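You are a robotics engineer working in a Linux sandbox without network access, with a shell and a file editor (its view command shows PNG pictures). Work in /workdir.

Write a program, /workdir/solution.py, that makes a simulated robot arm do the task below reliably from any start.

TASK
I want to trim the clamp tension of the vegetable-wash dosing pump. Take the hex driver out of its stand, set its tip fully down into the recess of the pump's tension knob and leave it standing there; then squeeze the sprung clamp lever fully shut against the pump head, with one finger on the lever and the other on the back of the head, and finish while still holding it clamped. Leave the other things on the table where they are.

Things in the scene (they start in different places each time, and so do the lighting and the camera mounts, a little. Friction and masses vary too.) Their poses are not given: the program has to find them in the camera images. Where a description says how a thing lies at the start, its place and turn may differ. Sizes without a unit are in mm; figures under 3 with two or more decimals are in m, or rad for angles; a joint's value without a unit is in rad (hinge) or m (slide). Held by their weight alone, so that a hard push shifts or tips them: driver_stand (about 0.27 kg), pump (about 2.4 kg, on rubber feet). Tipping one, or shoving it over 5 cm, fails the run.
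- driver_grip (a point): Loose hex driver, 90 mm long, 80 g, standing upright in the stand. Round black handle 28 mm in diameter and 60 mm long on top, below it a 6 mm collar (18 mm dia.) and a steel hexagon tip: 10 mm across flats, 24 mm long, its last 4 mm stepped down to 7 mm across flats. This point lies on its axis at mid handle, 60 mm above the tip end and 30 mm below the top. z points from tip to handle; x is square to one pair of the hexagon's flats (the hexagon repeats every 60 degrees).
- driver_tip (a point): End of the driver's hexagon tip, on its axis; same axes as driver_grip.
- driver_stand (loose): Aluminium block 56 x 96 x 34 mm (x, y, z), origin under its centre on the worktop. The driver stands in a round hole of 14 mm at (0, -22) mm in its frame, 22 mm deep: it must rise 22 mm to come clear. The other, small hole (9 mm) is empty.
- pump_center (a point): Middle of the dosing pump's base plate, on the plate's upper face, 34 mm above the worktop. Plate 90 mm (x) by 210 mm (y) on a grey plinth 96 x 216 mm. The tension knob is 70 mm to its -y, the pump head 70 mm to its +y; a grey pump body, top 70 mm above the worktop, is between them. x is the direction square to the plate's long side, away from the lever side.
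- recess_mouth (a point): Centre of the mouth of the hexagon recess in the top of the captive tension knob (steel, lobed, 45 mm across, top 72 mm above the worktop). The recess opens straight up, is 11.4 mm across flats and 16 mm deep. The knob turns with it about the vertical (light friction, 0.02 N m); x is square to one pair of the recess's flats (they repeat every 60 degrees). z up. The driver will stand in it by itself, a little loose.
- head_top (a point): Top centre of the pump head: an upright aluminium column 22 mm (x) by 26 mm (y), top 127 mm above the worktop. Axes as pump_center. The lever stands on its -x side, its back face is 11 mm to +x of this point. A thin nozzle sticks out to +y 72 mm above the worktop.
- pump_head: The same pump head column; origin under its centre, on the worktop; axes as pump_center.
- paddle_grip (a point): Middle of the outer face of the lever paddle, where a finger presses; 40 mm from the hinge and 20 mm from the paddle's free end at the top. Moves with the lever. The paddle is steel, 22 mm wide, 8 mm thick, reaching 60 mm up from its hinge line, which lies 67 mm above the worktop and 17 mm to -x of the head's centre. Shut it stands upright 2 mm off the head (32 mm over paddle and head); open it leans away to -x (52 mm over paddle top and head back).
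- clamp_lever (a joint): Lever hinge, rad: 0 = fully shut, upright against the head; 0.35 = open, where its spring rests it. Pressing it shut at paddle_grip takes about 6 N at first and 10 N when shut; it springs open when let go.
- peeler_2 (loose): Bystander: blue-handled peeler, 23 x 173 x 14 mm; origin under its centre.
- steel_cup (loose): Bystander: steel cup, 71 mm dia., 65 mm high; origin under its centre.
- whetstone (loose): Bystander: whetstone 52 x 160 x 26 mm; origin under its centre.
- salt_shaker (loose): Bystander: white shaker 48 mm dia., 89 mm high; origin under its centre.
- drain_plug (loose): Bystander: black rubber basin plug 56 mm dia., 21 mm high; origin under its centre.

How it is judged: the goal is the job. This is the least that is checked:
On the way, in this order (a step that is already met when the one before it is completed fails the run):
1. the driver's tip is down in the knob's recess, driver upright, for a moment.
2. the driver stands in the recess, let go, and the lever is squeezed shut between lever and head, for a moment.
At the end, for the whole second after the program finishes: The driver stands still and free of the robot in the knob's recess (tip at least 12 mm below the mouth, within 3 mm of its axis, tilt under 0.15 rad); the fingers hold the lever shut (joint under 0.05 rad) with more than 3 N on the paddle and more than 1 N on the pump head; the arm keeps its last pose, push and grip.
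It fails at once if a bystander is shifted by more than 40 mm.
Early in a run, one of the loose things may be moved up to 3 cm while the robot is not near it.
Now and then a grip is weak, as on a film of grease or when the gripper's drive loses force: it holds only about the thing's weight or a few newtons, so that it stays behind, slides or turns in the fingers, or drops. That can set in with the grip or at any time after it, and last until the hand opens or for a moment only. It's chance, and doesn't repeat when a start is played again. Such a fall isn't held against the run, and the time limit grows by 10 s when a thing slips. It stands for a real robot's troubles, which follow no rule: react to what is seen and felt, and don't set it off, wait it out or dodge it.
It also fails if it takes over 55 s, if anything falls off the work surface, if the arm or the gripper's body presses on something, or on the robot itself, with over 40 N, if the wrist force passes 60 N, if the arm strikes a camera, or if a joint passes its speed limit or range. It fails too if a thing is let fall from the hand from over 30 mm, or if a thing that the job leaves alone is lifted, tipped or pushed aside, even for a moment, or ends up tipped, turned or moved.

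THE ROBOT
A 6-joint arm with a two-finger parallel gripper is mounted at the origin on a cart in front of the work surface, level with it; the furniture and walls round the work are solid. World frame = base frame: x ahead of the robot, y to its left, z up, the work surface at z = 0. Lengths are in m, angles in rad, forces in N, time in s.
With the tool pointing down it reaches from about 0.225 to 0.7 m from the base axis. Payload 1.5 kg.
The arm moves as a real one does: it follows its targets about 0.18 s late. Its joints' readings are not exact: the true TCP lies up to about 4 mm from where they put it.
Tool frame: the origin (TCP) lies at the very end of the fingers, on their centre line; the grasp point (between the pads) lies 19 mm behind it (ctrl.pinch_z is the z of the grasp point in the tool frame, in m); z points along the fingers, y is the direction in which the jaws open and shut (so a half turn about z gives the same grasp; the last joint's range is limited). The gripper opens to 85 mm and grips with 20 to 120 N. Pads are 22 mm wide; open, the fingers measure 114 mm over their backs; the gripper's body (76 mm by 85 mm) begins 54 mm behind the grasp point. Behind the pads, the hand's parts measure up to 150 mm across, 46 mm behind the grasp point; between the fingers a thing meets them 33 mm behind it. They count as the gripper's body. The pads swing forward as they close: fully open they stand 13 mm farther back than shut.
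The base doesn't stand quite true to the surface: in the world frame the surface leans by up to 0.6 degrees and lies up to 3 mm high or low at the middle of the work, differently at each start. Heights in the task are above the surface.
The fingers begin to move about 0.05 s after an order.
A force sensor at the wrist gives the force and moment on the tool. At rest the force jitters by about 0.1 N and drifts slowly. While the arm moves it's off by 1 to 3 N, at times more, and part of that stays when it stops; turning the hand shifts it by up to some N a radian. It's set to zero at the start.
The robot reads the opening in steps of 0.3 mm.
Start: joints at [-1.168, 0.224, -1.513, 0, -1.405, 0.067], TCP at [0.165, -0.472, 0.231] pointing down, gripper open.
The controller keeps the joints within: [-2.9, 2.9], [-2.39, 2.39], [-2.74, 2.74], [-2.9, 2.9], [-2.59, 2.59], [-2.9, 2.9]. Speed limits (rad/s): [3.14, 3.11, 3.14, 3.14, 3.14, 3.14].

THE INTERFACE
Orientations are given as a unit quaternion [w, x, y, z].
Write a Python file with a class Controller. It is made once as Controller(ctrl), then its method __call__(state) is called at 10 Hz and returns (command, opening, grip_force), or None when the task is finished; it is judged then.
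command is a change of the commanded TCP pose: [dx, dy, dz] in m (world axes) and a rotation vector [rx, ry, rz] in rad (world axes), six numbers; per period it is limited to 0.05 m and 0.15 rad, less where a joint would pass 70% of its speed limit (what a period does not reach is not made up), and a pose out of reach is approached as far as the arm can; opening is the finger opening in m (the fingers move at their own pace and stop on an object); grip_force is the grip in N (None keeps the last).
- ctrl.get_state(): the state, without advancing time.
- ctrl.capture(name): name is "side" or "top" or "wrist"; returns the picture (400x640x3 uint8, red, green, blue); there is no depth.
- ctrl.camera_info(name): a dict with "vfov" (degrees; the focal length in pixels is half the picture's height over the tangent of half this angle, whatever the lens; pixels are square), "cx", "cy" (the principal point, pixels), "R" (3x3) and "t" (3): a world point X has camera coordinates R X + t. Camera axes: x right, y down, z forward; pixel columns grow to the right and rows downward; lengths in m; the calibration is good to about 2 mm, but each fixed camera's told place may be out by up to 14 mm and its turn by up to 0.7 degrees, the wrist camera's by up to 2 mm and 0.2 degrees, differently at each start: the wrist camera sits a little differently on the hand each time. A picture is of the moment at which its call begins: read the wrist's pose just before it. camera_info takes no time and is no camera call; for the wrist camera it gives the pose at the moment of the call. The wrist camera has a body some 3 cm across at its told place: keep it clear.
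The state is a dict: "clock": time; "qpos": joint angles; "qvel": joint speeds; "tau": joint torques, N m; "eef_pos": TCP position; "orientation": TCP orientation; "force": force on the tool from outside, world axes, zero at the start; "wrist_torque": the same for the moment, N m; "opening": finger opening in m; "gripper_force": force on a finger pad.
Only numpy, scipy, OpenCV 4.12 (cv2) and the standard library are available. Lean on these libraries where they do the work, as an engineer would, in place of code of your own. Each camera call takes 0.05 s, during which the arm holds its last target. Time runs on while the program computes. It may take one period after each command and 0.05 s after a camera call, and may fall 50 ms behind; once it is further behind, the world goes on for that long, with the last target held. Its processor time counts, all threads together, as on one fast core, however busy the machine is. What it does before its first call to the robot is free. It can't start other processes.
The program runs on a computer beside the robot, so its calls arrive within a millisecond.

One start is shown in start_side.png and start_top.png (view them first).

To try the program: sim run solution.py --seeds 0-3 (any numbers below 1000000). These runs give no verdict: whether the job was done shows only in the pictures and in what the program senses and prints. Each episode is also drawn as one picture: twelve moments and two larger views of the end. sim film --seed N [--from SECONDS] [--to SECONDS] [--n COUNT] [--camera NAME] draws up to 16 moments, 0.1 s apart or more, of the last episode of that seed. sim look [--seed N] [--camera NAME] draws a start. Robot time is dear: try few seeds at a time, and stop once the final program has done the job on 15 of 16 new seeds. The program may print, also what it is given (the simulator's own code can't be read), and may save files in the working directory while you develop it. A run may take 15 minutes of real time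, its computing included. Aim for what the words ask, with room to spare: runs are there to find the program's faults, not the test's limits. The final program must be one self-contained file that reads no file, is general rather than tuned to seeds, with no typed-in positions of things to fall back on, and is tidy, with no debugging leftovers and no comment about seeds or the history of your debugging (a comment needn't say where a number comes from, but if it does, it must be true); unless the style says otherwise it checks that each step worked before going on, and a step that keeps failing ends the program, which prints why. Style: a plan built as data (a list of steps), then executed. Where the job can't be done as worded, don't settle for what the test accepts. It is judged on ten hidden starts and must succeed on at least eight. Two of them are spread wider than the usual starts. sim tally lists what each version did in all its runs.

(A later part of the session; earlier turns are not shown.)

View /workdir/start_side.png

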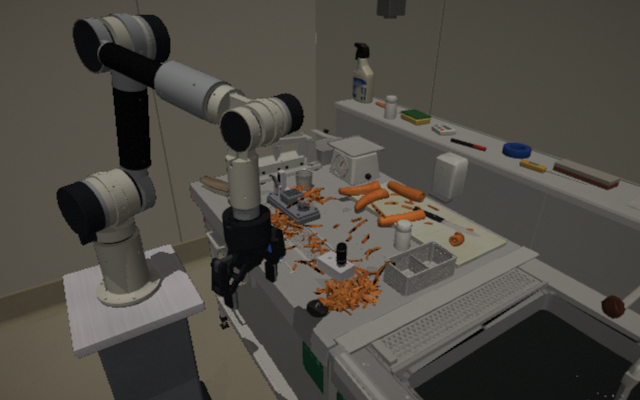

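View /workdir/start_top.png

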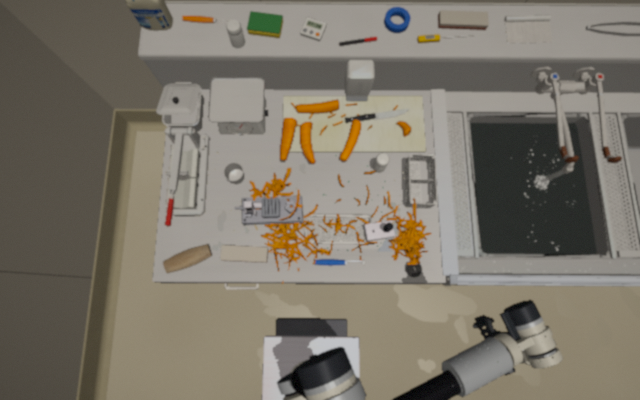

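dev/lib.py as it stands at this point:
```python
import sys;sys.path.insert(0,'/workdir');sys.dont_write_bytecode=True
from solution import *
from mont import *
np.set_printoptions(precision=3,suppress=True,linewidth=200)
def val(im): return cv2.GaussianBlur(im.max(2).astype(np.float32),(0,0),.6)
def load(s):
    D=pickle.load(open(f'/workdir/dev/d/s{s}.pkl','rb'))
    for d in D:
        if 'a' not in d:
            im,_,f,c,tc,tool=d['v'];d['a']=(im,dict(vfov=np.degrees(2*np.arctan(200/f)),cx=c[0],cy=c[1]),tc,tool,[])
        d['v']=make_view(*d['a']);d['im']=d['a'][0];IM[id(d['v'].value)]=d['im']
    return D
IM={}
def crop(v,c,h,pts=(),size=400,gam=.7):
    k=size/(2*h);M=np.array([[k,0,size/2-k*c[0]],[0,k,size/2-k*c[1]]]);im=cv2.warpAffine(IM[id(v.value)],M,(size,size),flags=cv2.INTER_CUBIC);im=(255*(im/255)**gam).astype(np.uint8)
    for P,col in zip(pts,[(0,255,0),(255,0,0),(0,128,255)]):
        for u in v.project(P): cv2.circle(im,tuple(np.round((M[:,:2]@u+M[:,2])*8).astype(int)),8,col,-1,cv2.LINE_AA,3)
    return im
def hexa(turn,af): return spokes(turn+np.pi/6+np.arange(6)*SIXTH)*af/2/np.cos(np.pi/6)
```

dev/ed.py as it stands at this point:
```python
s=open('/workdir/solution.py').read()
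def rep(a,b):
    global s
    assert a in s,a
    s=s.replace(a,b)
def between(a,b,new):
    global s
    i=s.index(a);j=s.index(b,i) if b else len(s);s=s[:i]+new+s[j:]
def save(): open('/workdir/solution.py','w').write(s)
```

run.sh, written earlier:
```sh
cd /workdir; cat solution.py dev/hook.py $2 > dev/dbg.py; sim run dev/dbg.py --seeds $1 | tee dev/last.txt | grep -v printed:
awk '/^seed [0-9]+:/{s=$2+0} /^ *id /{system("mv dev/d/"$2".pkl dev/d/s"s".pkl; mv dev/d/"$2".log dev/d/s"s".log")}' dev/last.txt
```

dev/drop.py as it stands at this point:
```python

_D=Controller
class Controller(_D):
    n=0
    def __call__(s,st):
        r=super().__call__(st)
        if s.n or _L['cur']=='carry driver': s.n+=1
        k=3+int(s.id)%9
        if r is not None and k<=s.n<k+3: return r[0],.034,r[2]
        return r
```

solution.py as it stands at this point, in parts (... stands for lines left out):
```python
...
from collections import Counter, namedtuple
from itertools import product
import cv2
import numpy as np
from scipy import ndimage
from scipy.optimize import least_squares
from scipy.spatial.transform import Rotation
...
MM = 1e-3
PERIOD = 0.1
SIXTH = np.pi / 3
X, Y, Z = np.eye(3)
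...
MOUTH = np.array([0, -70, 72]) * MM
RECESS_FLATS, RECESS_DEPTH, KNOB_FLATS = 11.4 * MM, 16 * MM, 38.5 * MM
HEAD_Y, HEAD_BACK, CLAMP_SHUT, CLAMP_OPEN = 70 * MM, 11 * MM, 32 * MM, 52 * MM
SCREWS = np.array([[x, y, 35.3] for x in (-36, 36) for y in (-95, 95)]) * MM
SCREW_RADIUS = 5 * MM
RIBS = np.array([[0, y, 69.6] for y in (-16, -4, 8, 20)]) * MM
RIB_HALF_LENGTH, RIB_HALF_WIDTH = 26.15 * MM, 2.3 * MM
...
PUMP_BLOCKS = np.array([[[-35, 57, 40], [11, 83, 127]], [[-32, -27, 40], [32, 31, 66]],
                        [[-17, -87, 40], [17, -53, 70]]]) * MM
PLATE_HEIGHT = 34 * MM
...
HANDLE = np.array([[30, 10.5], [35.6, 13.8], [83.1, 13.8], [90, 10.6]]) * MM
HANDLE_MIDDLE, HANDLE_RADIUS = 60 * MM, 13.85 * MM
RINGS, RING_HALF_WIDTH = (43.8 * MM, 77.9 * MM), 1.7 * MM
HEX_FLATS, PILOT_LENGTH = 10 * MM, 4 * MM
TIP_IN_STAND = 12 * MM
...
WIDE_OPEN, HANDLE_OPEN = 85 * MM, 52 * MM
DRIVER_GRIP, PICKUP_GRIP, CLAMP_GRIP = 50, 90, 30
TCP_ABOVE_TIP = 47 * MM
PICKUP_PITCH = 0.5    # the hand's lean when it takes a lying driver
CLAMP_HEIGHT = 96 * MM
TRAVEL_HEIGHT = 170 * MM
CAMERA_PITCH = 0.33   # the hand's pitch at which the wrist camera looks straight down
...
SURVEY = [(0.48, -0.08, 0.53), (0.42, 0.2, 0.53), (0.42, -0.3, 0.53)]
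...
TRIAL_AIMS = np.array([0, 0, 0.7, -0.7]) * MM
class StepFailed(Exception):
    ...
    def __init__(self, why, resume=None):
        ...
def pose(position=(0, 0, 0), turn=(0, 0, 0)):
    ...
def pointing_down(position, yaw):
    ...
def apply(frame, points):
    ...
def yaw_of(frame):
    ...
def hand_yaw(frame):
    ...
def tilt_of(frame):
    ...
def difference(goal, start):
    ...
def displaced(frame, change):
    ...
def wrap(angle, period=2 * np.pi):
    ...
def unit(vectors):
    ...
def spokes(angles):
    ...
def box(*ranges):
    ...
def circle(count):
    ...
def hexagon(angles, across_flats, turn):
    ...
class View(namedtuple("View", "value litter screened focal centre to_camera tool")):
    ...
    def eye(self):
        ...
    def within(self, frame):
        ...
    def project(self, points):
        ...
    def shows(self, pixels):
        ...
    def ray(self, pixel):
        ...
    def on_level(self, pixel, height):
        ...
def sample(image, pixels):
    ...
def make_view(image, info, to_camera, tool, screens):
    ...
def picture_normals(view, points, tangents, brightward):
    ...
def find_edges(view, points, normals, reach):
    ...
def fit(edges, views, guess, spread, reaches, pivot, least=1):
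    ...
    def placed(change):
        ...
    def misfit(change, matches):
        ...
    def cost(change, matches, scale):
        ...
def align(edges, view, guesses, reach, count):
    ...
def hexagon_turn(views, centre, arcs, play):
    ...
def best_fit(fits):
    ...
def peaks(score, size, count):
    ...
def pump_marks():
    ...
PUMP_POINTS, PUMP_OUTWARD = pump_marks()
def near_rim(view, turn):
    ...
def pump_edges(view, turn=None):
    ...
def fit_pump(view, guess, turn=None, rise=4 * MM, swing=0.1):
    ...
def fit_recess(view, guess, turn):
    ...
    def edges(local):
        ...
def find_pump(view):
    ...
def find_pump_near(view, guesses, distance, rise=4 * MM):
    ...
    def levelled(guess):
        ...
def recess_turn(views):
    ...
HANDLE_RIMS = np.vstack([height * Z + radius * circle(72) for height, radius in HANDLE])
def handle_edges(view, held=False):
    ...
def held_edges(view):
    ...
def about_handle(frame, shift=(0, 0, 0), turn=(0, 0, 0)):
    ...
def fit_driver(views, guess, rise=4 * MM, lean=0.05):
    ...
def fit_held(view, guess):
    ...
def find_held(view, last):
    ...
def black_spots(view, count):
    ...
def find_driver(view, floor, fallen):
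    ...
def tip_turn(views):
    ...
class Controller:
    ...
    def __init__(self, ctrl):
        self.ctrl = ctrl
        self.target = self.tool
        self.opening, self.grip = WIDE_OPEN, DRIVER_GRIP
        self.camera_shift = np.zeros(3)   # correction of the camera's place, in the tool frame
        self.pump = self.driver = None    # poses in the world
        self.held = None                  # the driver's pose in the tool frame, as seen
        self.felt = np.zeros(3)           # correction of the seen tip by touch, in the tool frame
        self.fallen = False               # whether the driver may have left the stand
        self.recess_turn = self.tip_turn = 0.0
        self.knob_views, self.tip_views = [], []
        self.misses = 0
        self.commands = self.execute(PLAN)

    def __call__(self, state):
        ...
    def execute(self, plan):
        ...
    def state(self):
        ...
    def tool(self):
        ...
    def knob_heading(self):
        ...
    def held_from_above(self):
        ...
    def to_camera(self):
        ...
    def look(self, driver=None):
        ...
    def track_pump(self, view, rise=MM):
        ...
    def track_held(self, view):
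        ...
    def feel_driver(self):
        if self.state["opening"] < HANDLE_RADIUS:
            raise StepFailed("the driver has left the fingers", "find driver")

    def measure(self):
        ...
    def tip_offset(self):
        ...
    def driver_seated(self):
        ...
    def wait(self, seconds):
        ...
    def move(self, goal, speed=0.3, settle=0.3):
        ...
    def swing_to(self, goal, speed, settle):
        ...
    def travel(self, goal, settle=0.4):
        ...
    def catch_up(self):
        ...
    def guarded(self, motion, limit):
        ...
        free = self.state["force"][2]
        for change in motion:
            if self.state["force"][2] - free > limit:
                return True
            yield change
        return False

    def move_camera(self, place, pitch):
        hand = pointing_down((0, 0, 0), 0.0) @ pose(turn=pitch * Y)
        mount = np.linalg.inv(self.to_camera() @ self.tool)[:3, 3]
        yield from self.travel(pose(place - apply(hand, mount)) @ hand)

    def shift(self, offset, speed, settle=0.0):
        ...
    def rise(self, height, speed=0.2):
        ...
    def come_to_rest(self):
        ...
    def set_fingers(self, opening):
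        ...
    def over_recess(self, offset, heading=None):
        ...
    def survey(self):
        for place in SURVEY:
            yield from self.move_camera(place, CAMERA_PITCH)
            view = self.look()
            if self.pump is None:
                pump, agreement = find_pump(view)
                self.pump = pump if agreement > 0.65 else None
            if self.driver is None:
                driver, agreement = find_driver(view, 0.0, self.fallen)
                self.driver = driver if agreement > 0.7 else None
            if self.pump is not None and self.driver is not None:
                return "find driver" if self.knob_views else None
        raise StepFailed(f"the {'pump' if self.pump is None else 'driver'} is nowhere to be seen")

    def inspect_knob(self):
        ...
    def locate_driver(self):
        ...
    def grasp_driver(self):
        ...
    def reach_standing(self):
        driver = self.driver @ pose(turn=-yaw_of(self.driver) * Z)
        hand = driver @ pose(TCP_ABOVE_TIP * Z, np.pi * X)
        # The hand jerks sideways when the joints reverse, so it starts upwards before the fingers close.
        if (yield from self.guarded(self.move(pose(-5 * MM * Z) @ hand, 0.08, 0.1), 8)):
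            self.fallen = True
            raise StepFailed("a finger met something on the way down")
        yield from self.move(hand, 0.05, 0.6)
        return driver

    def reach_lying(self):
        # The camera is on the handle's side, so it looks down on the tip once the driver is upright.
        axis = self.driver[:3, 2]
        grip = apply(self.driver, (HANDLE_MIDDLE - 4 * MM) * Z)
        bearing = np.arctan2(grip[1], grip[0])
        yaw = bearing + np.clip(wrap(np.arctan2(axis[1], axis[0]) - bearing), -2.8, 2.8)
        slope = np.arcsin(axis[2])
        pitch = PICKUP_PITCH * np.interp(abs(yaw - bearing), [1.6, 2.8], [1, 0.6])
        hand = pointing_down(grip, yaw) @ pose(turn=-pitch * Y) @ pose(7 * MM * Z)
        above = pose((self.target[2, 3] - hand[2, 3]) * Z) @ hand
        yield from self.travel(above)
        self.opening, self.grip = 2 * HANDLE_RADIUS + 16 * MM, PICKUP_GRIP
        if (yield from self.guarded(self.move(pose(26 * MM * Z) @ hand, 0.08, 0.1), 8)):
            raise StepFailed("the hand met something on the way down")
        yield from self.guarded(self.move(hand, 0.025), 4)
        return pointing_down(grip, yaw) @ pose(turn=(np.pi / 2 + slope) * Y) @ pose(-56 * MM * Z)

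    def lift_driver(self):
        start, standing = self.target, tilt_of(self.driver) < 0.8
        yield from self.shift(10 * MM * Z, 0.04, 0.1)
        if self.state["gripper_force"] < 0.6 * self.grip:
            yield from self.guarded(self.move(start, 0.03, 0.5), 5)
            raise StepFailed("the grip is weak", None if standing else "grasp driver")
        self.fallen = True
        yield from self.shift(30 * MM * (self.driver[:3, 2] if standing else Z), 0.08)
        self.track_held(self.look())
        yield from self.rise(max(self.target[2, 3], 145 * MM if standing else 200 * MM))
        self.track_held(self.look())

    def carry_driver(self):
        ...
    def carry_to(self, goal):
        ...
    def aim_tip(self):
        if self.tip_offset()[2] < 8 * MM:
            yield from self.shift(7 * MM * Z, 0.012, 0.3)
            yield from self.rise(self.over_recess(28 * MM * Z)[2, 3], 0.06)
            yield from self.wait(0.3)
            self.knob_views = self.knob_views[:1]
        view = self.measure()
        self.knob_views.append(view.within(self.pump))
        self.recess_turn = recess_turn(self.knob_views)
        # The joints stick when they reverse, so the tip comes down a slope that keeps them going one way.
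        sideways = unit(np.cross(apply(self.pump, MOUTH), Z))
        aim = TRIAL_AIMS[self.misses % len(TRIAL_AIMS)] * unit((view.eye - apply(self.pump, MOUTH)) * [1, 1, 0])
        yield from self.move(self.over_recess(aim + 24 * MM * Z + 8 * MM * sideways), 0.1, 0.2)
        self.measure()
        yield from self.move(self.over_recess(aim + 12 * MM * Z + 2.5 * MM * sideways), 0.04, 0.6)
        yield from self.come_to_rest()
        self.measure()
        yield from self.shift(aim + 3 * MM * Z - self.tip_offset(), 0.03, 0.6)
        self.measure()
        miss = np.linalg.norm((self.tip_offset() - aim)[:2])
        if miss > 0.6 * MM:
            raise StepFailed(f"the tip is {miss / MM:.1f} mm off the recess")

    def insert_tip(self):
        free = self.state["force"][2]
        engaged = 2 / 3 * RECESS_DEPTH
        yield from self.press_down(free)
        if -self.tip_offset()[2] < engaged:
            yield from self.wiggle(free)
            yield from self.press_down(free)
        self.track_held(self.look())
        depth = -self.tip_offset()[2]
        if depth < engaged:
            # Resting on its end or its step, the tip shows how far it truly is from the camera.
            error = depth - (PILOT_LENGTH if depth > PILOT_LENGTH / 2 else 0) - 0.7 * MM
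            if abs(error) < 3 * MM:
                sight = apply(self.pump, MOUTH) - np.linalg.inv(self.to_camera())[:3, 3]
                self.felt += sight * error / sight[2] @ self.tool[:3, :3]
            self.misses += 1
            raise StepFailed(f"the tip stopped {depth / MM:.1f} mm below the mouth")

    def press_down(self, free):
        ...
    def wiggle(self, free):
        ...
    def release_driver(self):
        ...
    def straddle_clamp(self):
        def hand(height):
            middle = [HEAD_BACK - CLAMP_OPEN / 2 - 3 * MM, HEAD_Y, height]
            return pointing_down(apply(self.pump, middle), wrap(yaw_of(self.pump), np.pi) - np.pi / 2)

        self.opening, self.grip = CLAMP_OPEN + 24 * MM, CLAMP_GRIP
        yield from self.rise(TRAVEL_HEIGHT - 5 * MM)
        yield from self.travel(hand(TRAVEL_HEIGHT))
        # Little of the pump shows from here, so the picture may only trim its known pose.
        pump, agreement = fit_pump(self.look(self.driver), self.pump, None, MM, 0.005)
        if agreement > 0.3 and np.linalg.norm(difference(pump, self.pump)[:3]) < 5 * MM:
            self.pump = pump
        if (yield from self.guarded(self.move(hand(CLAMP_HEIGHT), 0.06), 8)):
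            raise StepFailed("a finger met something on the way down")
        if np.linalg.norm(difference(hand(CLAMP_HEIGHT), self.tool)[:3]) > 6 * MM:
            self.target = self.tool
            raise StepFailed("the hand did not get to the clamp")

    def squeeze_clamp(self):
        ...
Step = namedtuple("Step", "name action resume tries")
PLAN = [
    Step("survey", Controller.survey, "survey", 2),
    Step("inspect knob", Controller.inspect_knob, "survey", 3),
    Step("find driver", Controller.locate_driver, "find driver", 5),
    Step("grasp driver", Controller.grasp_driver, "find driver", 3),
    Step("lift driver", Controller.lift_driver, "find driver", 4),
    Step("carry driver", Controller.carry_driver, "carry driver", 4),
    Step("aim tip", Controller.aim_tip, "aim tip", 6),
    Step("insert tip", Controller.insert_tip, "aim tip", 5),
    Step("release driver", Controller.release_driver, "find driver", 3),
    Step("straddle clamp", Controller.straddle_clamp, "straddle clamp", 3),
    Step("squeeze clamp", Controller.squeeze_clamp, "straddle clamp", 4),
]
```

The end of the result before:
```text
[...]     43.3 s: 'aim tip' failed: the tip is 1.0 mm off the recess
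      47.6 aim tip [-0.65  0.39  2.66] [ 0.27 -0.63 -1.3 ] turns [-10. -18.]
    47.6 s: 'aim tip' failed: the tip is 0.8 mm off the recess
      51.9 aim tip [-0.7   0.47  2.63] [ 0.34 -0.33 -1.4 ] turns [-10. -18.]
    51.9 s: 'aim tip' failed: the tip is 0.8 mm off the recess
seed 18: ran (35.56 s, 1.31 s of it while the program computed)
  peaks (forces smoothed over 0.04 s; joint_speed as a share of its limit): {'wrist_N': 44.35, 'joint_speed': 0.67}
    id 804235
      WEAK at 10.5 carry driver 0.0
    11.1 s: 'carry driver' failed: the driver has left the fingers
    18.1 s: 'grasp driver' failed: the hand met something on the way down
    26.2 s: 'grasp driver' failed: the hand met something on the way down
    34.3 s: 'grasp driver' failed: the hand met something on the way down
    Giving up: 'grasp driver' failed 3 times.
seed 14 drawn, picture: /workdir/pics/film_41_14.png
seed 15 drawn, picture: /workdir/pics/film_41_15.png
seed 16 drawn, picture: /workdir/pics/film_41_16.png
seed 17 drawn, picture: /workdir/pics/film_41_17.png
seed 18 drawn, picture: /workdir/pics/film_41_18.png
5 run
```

```bash
cd /workdir/dev; grep -B7 -A5 -m1 'FAILED the hand met' d/s18.log; sed -n '/== insert/,/== release/p' d/s14.log | tail -32 | cut -c1-120; python3 -c "
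from lib import *
D=[d for d in load(18) if d['step']=='find driver'];mont([d['im'] for d in D[2:4]],'../m1.png');print(D[3]['res'])"
```

View /workdir/m1.png

```text
  . 17.55 p[ 572.29 -290.17   87.42] e[-22.9   12.01  15.77] F[-0.4   0.72  1.6 ] M[-0.01 -0.3   0.03] o43.7 g0.0
  . 17.65 p[ 573.81 -290.9    76.48] e[-26.1   13.69  14.55] F[-0.37 -0.26  0.12] M[ 0.   -0.3   0.02] o43.7 g0.0
  . 17.75 p[ 575.16 -291.59   66.01] e[-28.93  15.13  12.68] F[-1.67 -0.2   1.12] M[-0.01 -0.31  0.03] o43.7 g0.0
  . 17.85 p[ 576.31 -292.2    56.45] e[-31.24  16.28  10.23] F[-1.2  -0.96 -0.08] M[ 0.   -0.3   0.03] o43.7 g0.0
  . 17.95 p[ 577.22 -292.77   48.17] e[-32.92  17.04   7.27] F[ 0.39 -1.08  0.4 ] M[-0.01 -0.3   0.01] o43.7 g0.0
  . 18.05 p[ 577.57 -293.86   41.55] e[-34.16  16.76   3.93] F[ 0.31 -1.32  0.26] M[-0.02 -0.31  0.02] o43.7 g0.0
  . 18.15 p[ 577.09 -294.52   38.41] e[-35.18  16.37   1.91] F[-6.64  4.3  22.97] M[ 0.06  2.07 -0.52] o43.7 g10.3
FAILED the hand met something on the way down
18.15 == find driver
  . 18.25 p[ 577.18 -292.6    37.85] e[-35.1   18.29   1.35] F[-13.94  31.88  24.41] M[ 3.93  3.14 -2.76] o49.4 g16.5
  . 18.35 p[ 576.95 -291.07   37.42] e[-35.32  19.82   0.92] F[-10.01  28.84  31.43] M[ 3.07  3.18 -2.36] o51.7 g18.0
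  . 18.45 p[ 576.95 -291.07   37.41] e[-35.33  19.83   0.91] F[-9.92 28.68 31.54] M[ 3.05  3.2  -2.35] o51.7 g18.1
  . 18.55 p[ 576.95 -291.07   37.41] e[-35.32  19.83  -5.7 ] F[-9.98 28.81 31.55] M[ 3.05  3.18 -2.35] o51.7 g18.1
  . 34.87 p[589.03  26.13 127.26] e[-0.23  0.17  2.08] F[-0.49  0.13  5.45] M[0.11 0.18 0.14] o25.0 g88.7
  . 34.97 p[589.05  26.12 127.05] e[-0.22  0.15  2.47] F[-0.93 -0.09  8.64] M[0.59 0.49 0.19] o25.0 g88.8
  . 35.07 p[589.03  26.12 126.93] e[-0.24  0.16  2.35] F[-1.19 -0.04 10.41] M[0.84 0.66 0.24] o25.0 g88.9
  . 35.17 p[589.14  26.39 126.12] e[0.37 0.78 1.54] F[-5.67 -3.29 28.93] M[3.28 2.62 1.03] o25.0 g89.7
  . 35.27 p[590.39  26.63 122.43] e[ 2.62  1.72 -2.15] F[-9.03  3.65 32.25] M[4.45 3.49 1.2 ] o25.0 g90.2
  . 35.37 p[590.26  27.29 122.08] e[ 3.    2.73 -2.5 ] F[-9.07  1.39 27.65] M[3.64 3.28 1.19] o25.0 g90.2
  . 35.47 p[588.02  28.59 122.29] e[ 0.75  4.04 -2.29] F[ 2.75  0.21 13.8 ] M[ 1.25  0.69 -0.27] o25.0 g90.1
  . 35.57 p[584.69  29.71 121.09] e[-2.58  5.15 -3.5 ] F[8.49 2.29 1.78] M[-0.27 -1.28 -1.29] o25.0 g90.0
  . 35.67 p[582.84  29.84 120.19] e[-4.43  5.29 -3.19] F[7.51 0.35 1.92] M[-0.42 -1.13 -0.94] o25.0 g89.9
  . 35.77 p[581.93  29.61 119.22] e[-5.33  5.06 -2.96] F[7.21 0.67 1.86] M[-0.38 -1.11 -0.96] o25.0 g90.0
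  . 35.87 p[581.36  29.46 118.1 ] e[-5.9   4.91 -2.88] F[6.75 0.58 1.3 ] M[-0.36 -1.12 -1.  ] o25.0 g90.0
  . 35.97 p[581.01  29.33 117.21] e[-6.25  4.78 -2.57] F[6.88 0.92 1.3 ] M[-0.33 -1.1  -1.  ] o25.0 g90.0
  . 36.07 p[580.82  29.24 116.68] e[-6.44  4.69 -2.5 ] F[7.26 1.42 1.2 ] M[-0.29 -1.11 -1.05] o25.0 g90.0
  . 36.17 p[580.71  29.18 116.33] e[-6.56  4.63 -2.25] F[7.04 1.75 1.38] M[-0.25 -1.1  -1.05] o25.0 g90.0
  . 36.27 p[580.63  29.13 116.08] e[-6.63  4.58 -1.91] F[6.76 1.86 1.54] M[-0.26 -1.06 -1.02] o25.0 g90.0
  . 36.37 p[580.71  29.1  115.72] e[-6.55  4.55 -1.66] F[5.78 1.94 1.07] M[-0.29 -0.99 -0.92] o25.0 g89.9
  . 36.47 p[580.73  29.07 115.47] e[-6.53  4.52 -1.31] F[5.53 2.08 1.08] M[-0.29 -0.97 -0.87] o25.0 g89.9
  . 36.57 p[580.76  29.05 115.23] e[-6.51  4.5  -0.95] F[5.33 2.11 1.09] M[-0.29 -0.94 -0.84] o25.0 g89.8
  . 36.67 p[580.78  29.03 114.98] e[-6.49  4.48 -0.6 ] F[5.25 2.23 0.58] M[-0.28 -0.9  -0.82] o25.0 g89.8
  . 36.77 p[580.8   29.01 114.75] e[-6.46  4.45 -0.23] F[4.84 2.06 0.58] M[-0.3  -0.88 -0.78] o25.0 g89.8
  . 36.87 p[580.75  29.   114.51] e[-6.51  4.45  0.13] F[5.54 2.55 0.96] M[-0.22 -0.93 -0.93] o25.0 g89.7
  . 36.97 p[580.8   28.98 114.2 ] e[-6.46  4.43  0.42] F[4.61 2.41 1.07] M[-0.25 -0.88 -0.81] o25.0 g89.8
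  . 37.07 p[580.81  28.94 113.98] e[-6.45  4.39  0.79] F[5.1  2.72 0.81] M[-0.22 -0.89 -0.85] o25.0 g89.7
  . 37.17 p[580.82  28.91 113.67] e[-6.44  4.36  1.09] F[4.8  2.46 0.87] M[-0.19 -0.86 -0.86] o25.0 g89.8
  . 37.27 p[580.82  28.91 113.15] e[-6.44  4.35  1.17] F[4.87 2.69 0.86] M[-0.19 -0.86 -0.9 ] o25.0 g89.7
  . 37.37 p[580.81  28.93 112.35] e[-6.45  4.38  0.97] F[5.32 2.51 0.93] M[-0.2  -0.9  -0.93] o25.0 g89.7
  . 37.47 p[580.82  28.94 111.74] e[-6.45  4.39  0.96] F[5.18 2.92 1.19] M[-0.18 -0.9  -0.95] o25.0 g89.7
  . 37.57 p[580.82  28.94 111.17] e[-6.44  4.38  0.98] F[5.64 2.62 1.32] M[-0.18 -0.9  -0.96] o25.0 g89.7
  . 37.67 p[580.78  28.93 110.9 ] e[-6.48  4.38  1.32] F[5.48 2.52 4.74] M[ 0.29 -0.53 -0.93] o25.0 g89.9
  . 37.77 p[580.75  28.93 110.85] e[-6.51  4.37  1.27] F[5.33 2.17 6.39] M[ 0.46 -0.32 -0.85] o25.0 g89.9
     fit_held v25 [-54.23  -0.05   9.83] z[ 0.94  0.   -0.35] yaw -3.140 ag 0.94 (0.01s)
37.82 == release driver
[('fit_driver', (array([[ 0.025,  0.13 ,  0.991,  0.56 ],
       [ 0.001,  0.992, -0.13 , -0.304],
       [-1.   ,  0.004,  0.025,  0.015],
       [ 0.   ,  0.   ,  0.   ,  1.   ]]), np.float64(0.9626168224299065))), ('fit_driver', (array([[-0.047, -0.143, -0.989,  0.68 ],
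       [ 0.01 , -0.99 ,  0.142, -0.321],
       [-0.999, -0.003,  0.048,  0.014],
       [ 0.   ,  0.   ,  0.   ,  1.   ]]), np.float64(0.8976744186046511)))]
```

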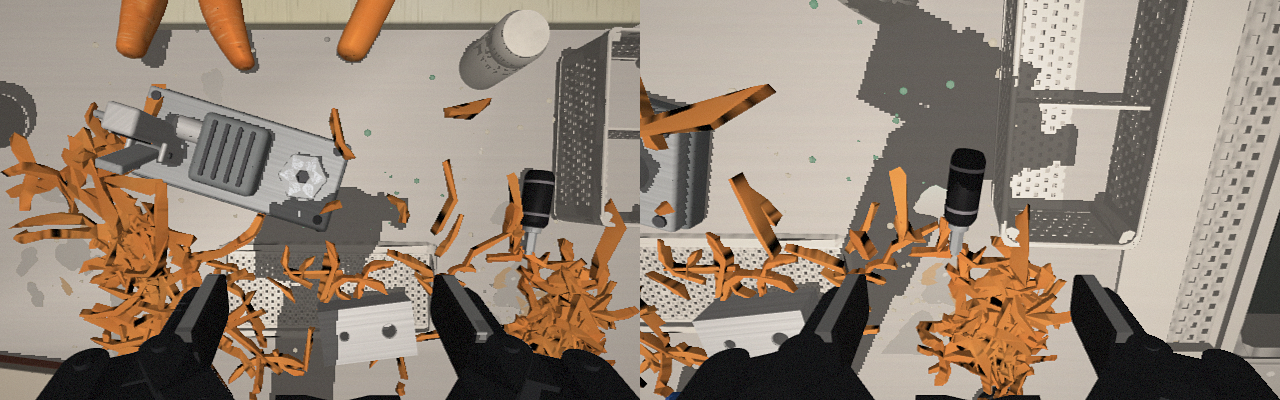

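```bash
cd /workdir/dev; python3 - <<'E'
from ed import *
rep('''    def move_camera(''','''    def descend(self, goal, speed, settle):
        """Go down to a pose that should be free; back off at once if the hand meets something."""
        free = self.state["force"]
        if (yield from self.guarded(self.move(goal, speed, settle), 7)):
            self.rebuff = self.state["force"] - free
            yield difference(pose(15 * MM * Z) @ self.tool, self.target)
            yield from self.wait(0.4)
            self.catch_up()
            yield from self.rise(TRAVEL_HEIGHT)
            raise StepFailed("the hand met something on the way down")

    def move_camera(''')
rep("        self.misses = 0\n","        self.misses = 0                   # tries at which the tip did not go in\n        self.rebuff = np.zeros(3)         # force of the last obstacle met\n")
between("        if (yield from self.guarded(self.move(pose(-5","        yield from self.move(hand, 0.05","        yield from self.descend(pose(-5 * MM * Z) @ hand, 0.07, 0.1)\n")
between("        if (yield from self.guarded(self.move(hand(CLAMP","        if np.linalg.norm(difference(hand(CLAMP","        yield from self.descend(hand(CLAMP_HEIGHT), 0.05, 0.3)\n")
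between("    def reach_lying","    def lift_driver",'''    def reach_lying(self):
        # The camera is on the handle's side, so it looks down on the tip once the driver is upright.
        axis, along = self.driver[:3, 2], HANDLE_MIDDLE - 4 * MM
        grip = apply(self.driver, along * Z)
        bearing = np.arctan2(grip[1], grip[0])
        outward = np.clip(wrap(np.arctan2(axis[1], axis[0]) - bearing), -2.8, 2.8)
        level = pointing_down(grip, bearing + outward)
        # The hand leans less where its wrist would be straight or out of reach, and away from obstacles.
        pitch = np.interp(abs(outward), [1.6, 2.8], [PICKUP_PITCH, 0.3])
        if abs(outward) < 1.2:
            pitch = np.interp(np.hypot(*grip[:2]), [0.6, 0.7], [PICKUP_PITCH, 0.15])
        level = level @ pose(turn=0.3 * np.sign(self.rebuff @ level[:3, 1]) * X)
        hand = level @ pose(turn=-pitch * Y) @ pose(7 * MM * Z)
        yield from self.travel(pose((self.target[2, 3] - hand[2, 3]) * Z) @ hand)
        self.opening, self.grip = 2 * HANDLE_RADIUS + 14 * MM, PICKUP_GRIP
        yield from self.descend(pose(20 * MM * Z) @ hand, 0.06, 0.1)
        yield from self.guarded(self.move(hand, 0.025), 4)
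        return level @ pose(turn=(np.pi / 2 + np.arcsin(axis[2])) * Y) @ pose(-along * Z)

''')
between("        yield from self.shift(aim + 3 * MM","    def insert_tip",'''        for height, settle in ((3.5 * MM, 0.6), (2 * MM, 1.0)):
            yield from self.shift(aim + height * Z - self.tip_offset(), 0.03, settle)
            self.measure()
            miss = np.linalg.norm((self.tip_offset() - aim)[:2])
            if miss < 0.45 * MM:
                return
        if miss > MM:
            raise StepFailed(f"the tip is {miss / MM:.1f} mm off the recess")

''')
rep("        if -self.tip_offset()[2] < engaged:","        if -self.tip_offset()[2] < engaged and self.held_from_above:")
save()
E
cat > wrong.py <<'E'

_tt=tip_turn
def tip_turn(v): return _tt(v)+0.45
TRIAL_AIMS[0]=0.7*MM
E
sed "s/=='carry driver'/=='aim tip'/; s/3+int(s.id)%9/4+int(s.id)%16/" drop.py > drop2.py
bash run.sh 17-18 dev/drop.py; bash run.sh 19-20 dev/wrong.py;  bash run.sh 21-23 dev/drop2.py
```

```text
seed 17: ran (49.88 s, 1.07 s of it while the program computed)
  peaks (forces smoothed over 0.04 s; joint_speed as a share of its limit): {'wrist_N': 20.74, 'joint_speed': 0.67}
    id 063998
      WEAK at 11.2 carry driver 0.0
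    11.8 s: 'carry driver' failed: the driver has left the fingers
      34.1 aim tip [-0.04  0.1   3.34] [ 0.06 -0.73 -1.35] turns [-10.  26.]
      37.5 insert tip [  0.22   0.4  -18.14] [-1.64  1.32  7.85] turns [-10.  26.]
      stands [ -0.4   -0.13 -16.46] 0.012
      clamp 0.03124 32.4 [-3.2  -0.65 13.34] [-6.   72.42 97.78]
    48.6 s: the driver stands in the knob and the lever is held shut.
seed 18: stopped at 55.00 s: out of time (55.0 s, 1.52 s of it while the program computed)
  peaks (forces smoothed over 0.04 s; joint_speed as a share of its limit): {'wrist_N': 14.97, 'joint_speed': 0.59}
    id 804235
      WEAK at 10.6 carry driver 0.0
    11.2 s: 'carry driver' failed: the driver has left the fingers
      31.1 aim tip [-0.15  0.03  3.11] [ 1.74  0.24 -0.61] turns [10. 12.]
      32.7 insert tip [-0.25  0.61 -4.7 ] [ 1.64 -0.41 10.  ] turns [10. 12.]
    32.7 s: 'insert tip' failed: the tip stopped 3.3 mm below the mouth
      38.1 aim tip [ 0.08 -0.04  3.66] [ 1.72  0.13 -0.74] turns [10. 12.]
      40.1 insert tip [ 0.17  0.23 -4.7 ] [ 2.29 -0.51 11.25] turns [10. 12.]
    40.1 s: 'insert tip' failed: the tip stopped 4.9 mm below the mouth
      45.5 aim tip [ 0.11 -0.74  3.76] [ 1.9   0.21 -0.74] turns [10. 12.]
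      47.4 insert tip [ 0.2  -0.25 -4.7 ] [ 1.83 -0.67 10.13] turns [10. 12.]
    47.4 s: 'insert tip' failed: the tip stopped 4.4 mm below the mouth
      52.9 aim tip [-0.05  0.66  3.67] [ 1.61  0.04 -0.71] turns [10. 12.]
      54.8 insert tip [ 0.09  0.85 -4.7 ] [ 2.8  -0.6  10.19] turns [10. 12.]
    54.8 s: 'insert tip' failed: the tip stopped 5.1 mm below the mouth
seed 17 drawn, picture: /workdir/pics/film_43_17.png
seed 18 drawn, picture: /workdir/pics/film_43_18.png
2 run
seed 19: ran (27.32 s, 0.57 s of it while the program computed)
  peaks (forces smoothed over 0.04 s; joint_speed as a share of its limit): {'wrist_N': 13.78, 'joint_speed': 0.47}
    id 280270
      15.2 aim tip [ 0.44 -0.9   3.4 ] [-0.46  0.21 -1.02] turns [-14.     7.78]
      18.2 insert tip [  0.03   0.03 -15.94] [-3.95  1.91  7.1 ] turns [-14.     7.78]
      stands [ -0.11   0.05 -15.08] 0.014
      clamp 0.03124 30.8 [-1.9  -0.25 12.03] [-5.52 71.48 98.74]
    26.0 s: the driver stands in the knob and the lever is held shut.
seed 20: ran (27.32 s, 0.42 s of it while the program computed)
  peaks (forces smoothed over 0.04 s; joint_speed as a share of its limit): {'wrist_N': 12.38, 'joint_speed': 0.46}
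    id 267257
      15.3 aim tip [ 1.2  -0.05  1.85] [-1.45 -1.45 -1.01] turns [26.   41.78]
      18.1 insert tip [  0.18   0.18 -15.62] [-7.49 -2.12  5.94] turns [26.   41.78]
      stands [ -0.09  -0.12 -14.92] 0.011
      clamp 0.03124 31.3 [-2.76 -1.24 10.33] [-6.21 70.37 98.34]
    26.0 s: the driver stands in the knob and the lever is held shut.
seed 19 drawn, picture: /workdir/pics/film_45_19.png
seed 20 drawn, picture: /workdir/pics/film_45_20.png
2 run
seed 21: ran (57.61 s, 1.06 s of it while the program computed)
  peaks (forces smoothed over 0.04 s; joint_speed as a share of its limit): {'wrist_N': 14.21, 'joint_speed': 0.68}
    id 316045
      WEAK at 8.9 lift driver 22.8
    10.2 s: 'lift driver' failed: the grip is weak
      21.9 aim tip [-0.1   0.26  3.36] [-0.26  0.06 -0.  ] turns [26. -4.]
    21.9 s: 'aim tip' failed: the driver has left the fingers
      41.8 aim tip [ 0.56 -0.3   2.45] [-0.8   0.55  0.09] turns [26.  0.]
      44.9 insert tip [  1.09  -0.02 -17.  ] [-6.22  1.34 12.1 ] turns [26.  0.]
      stands [  0.09   0.1  -16.29] 0.016
      clamp 0.03124 31.4 [ 0.57 -0.38 12.12] [-4.77 72.18 98.33]
    56.3 s: the driver stands in the knob and the lever is held shut.
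seed 22: ran (46.46 s, 0.96 s of it while the program computed)
  peaks (forces smoothed over 0.04 s; joint_speed as a share of its limit): {'wrist_N': 17.0, 'joint_speed': 0.55}
    id 928558
      WEAK at 13.4 aim tip 0.0
      14.2 aim tip [-0.    0.06  3.43] [ 0.07 -0.35  0.13] turns [ -4. -20.]
    14.2 s: 'aim tip' failed: the driver has left the fingers
      31.4 aim tip [-0.03 -0.33  4.7 ] [ 1.32  0.85 -0.05] turns [-4. 26.]
      34.6 insert tip [ -0.24   0.21 -16.83] [1.01 0.43 7.75] turns [-4. 26.]
      stands [ -0.2   -0.24 -15.37] 0.014
      clamp 0.03124 32.2 [ 1.95 -3.65 10.56] [-5.31 70.8  97.66]
    45.2 s: the driver stands in the knob and the lever is held shut.
seed 23: ran (48.83 s, 1.32 s of it while the program computed)
  peaks (forces smoothed over 0.04 s; joint_speed as a share of its limit): {'wrist_N': 19.53, 'joint_speed': 0.67}
    id 216796
      WEAK at 13.1 aim tip 0.0
      13.9 aim tip [-0.04  0.02  3.45] [-0.72  0.8  -0.1 ] turns [-14.  12.]
    13.9 s: 'aim tip' failed: the driver has left the fingers
    16.5 s: 'find driver' failed: the driver is not where it was seen
      33.5 aim tip [0.03 0.06 3.55] [-3.89  1.11 -0.21] turns [-14. -18.]
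      36.8 insert tip [  0.28   0.1  -17.38] [-5.73  0.75  7.06] turns [-14. -18.]
      stands [ -0.37   0.28 -15.7 ] 0.011
      clamp 0.03124 31.7 [-1.   -0.07 12.52] [-5.67 72.25 97.95]
    47.5 s: the driver stands in the knob and the lever is held shut.
seed 21 drawn, picture: /workdir/pics/film_48_21.png
seed 22 drawn, picture: /workdir/pics/film_48_22.png
seed 23 drawn, picture: /workdir/pics/film_48_23.png
3 run
```

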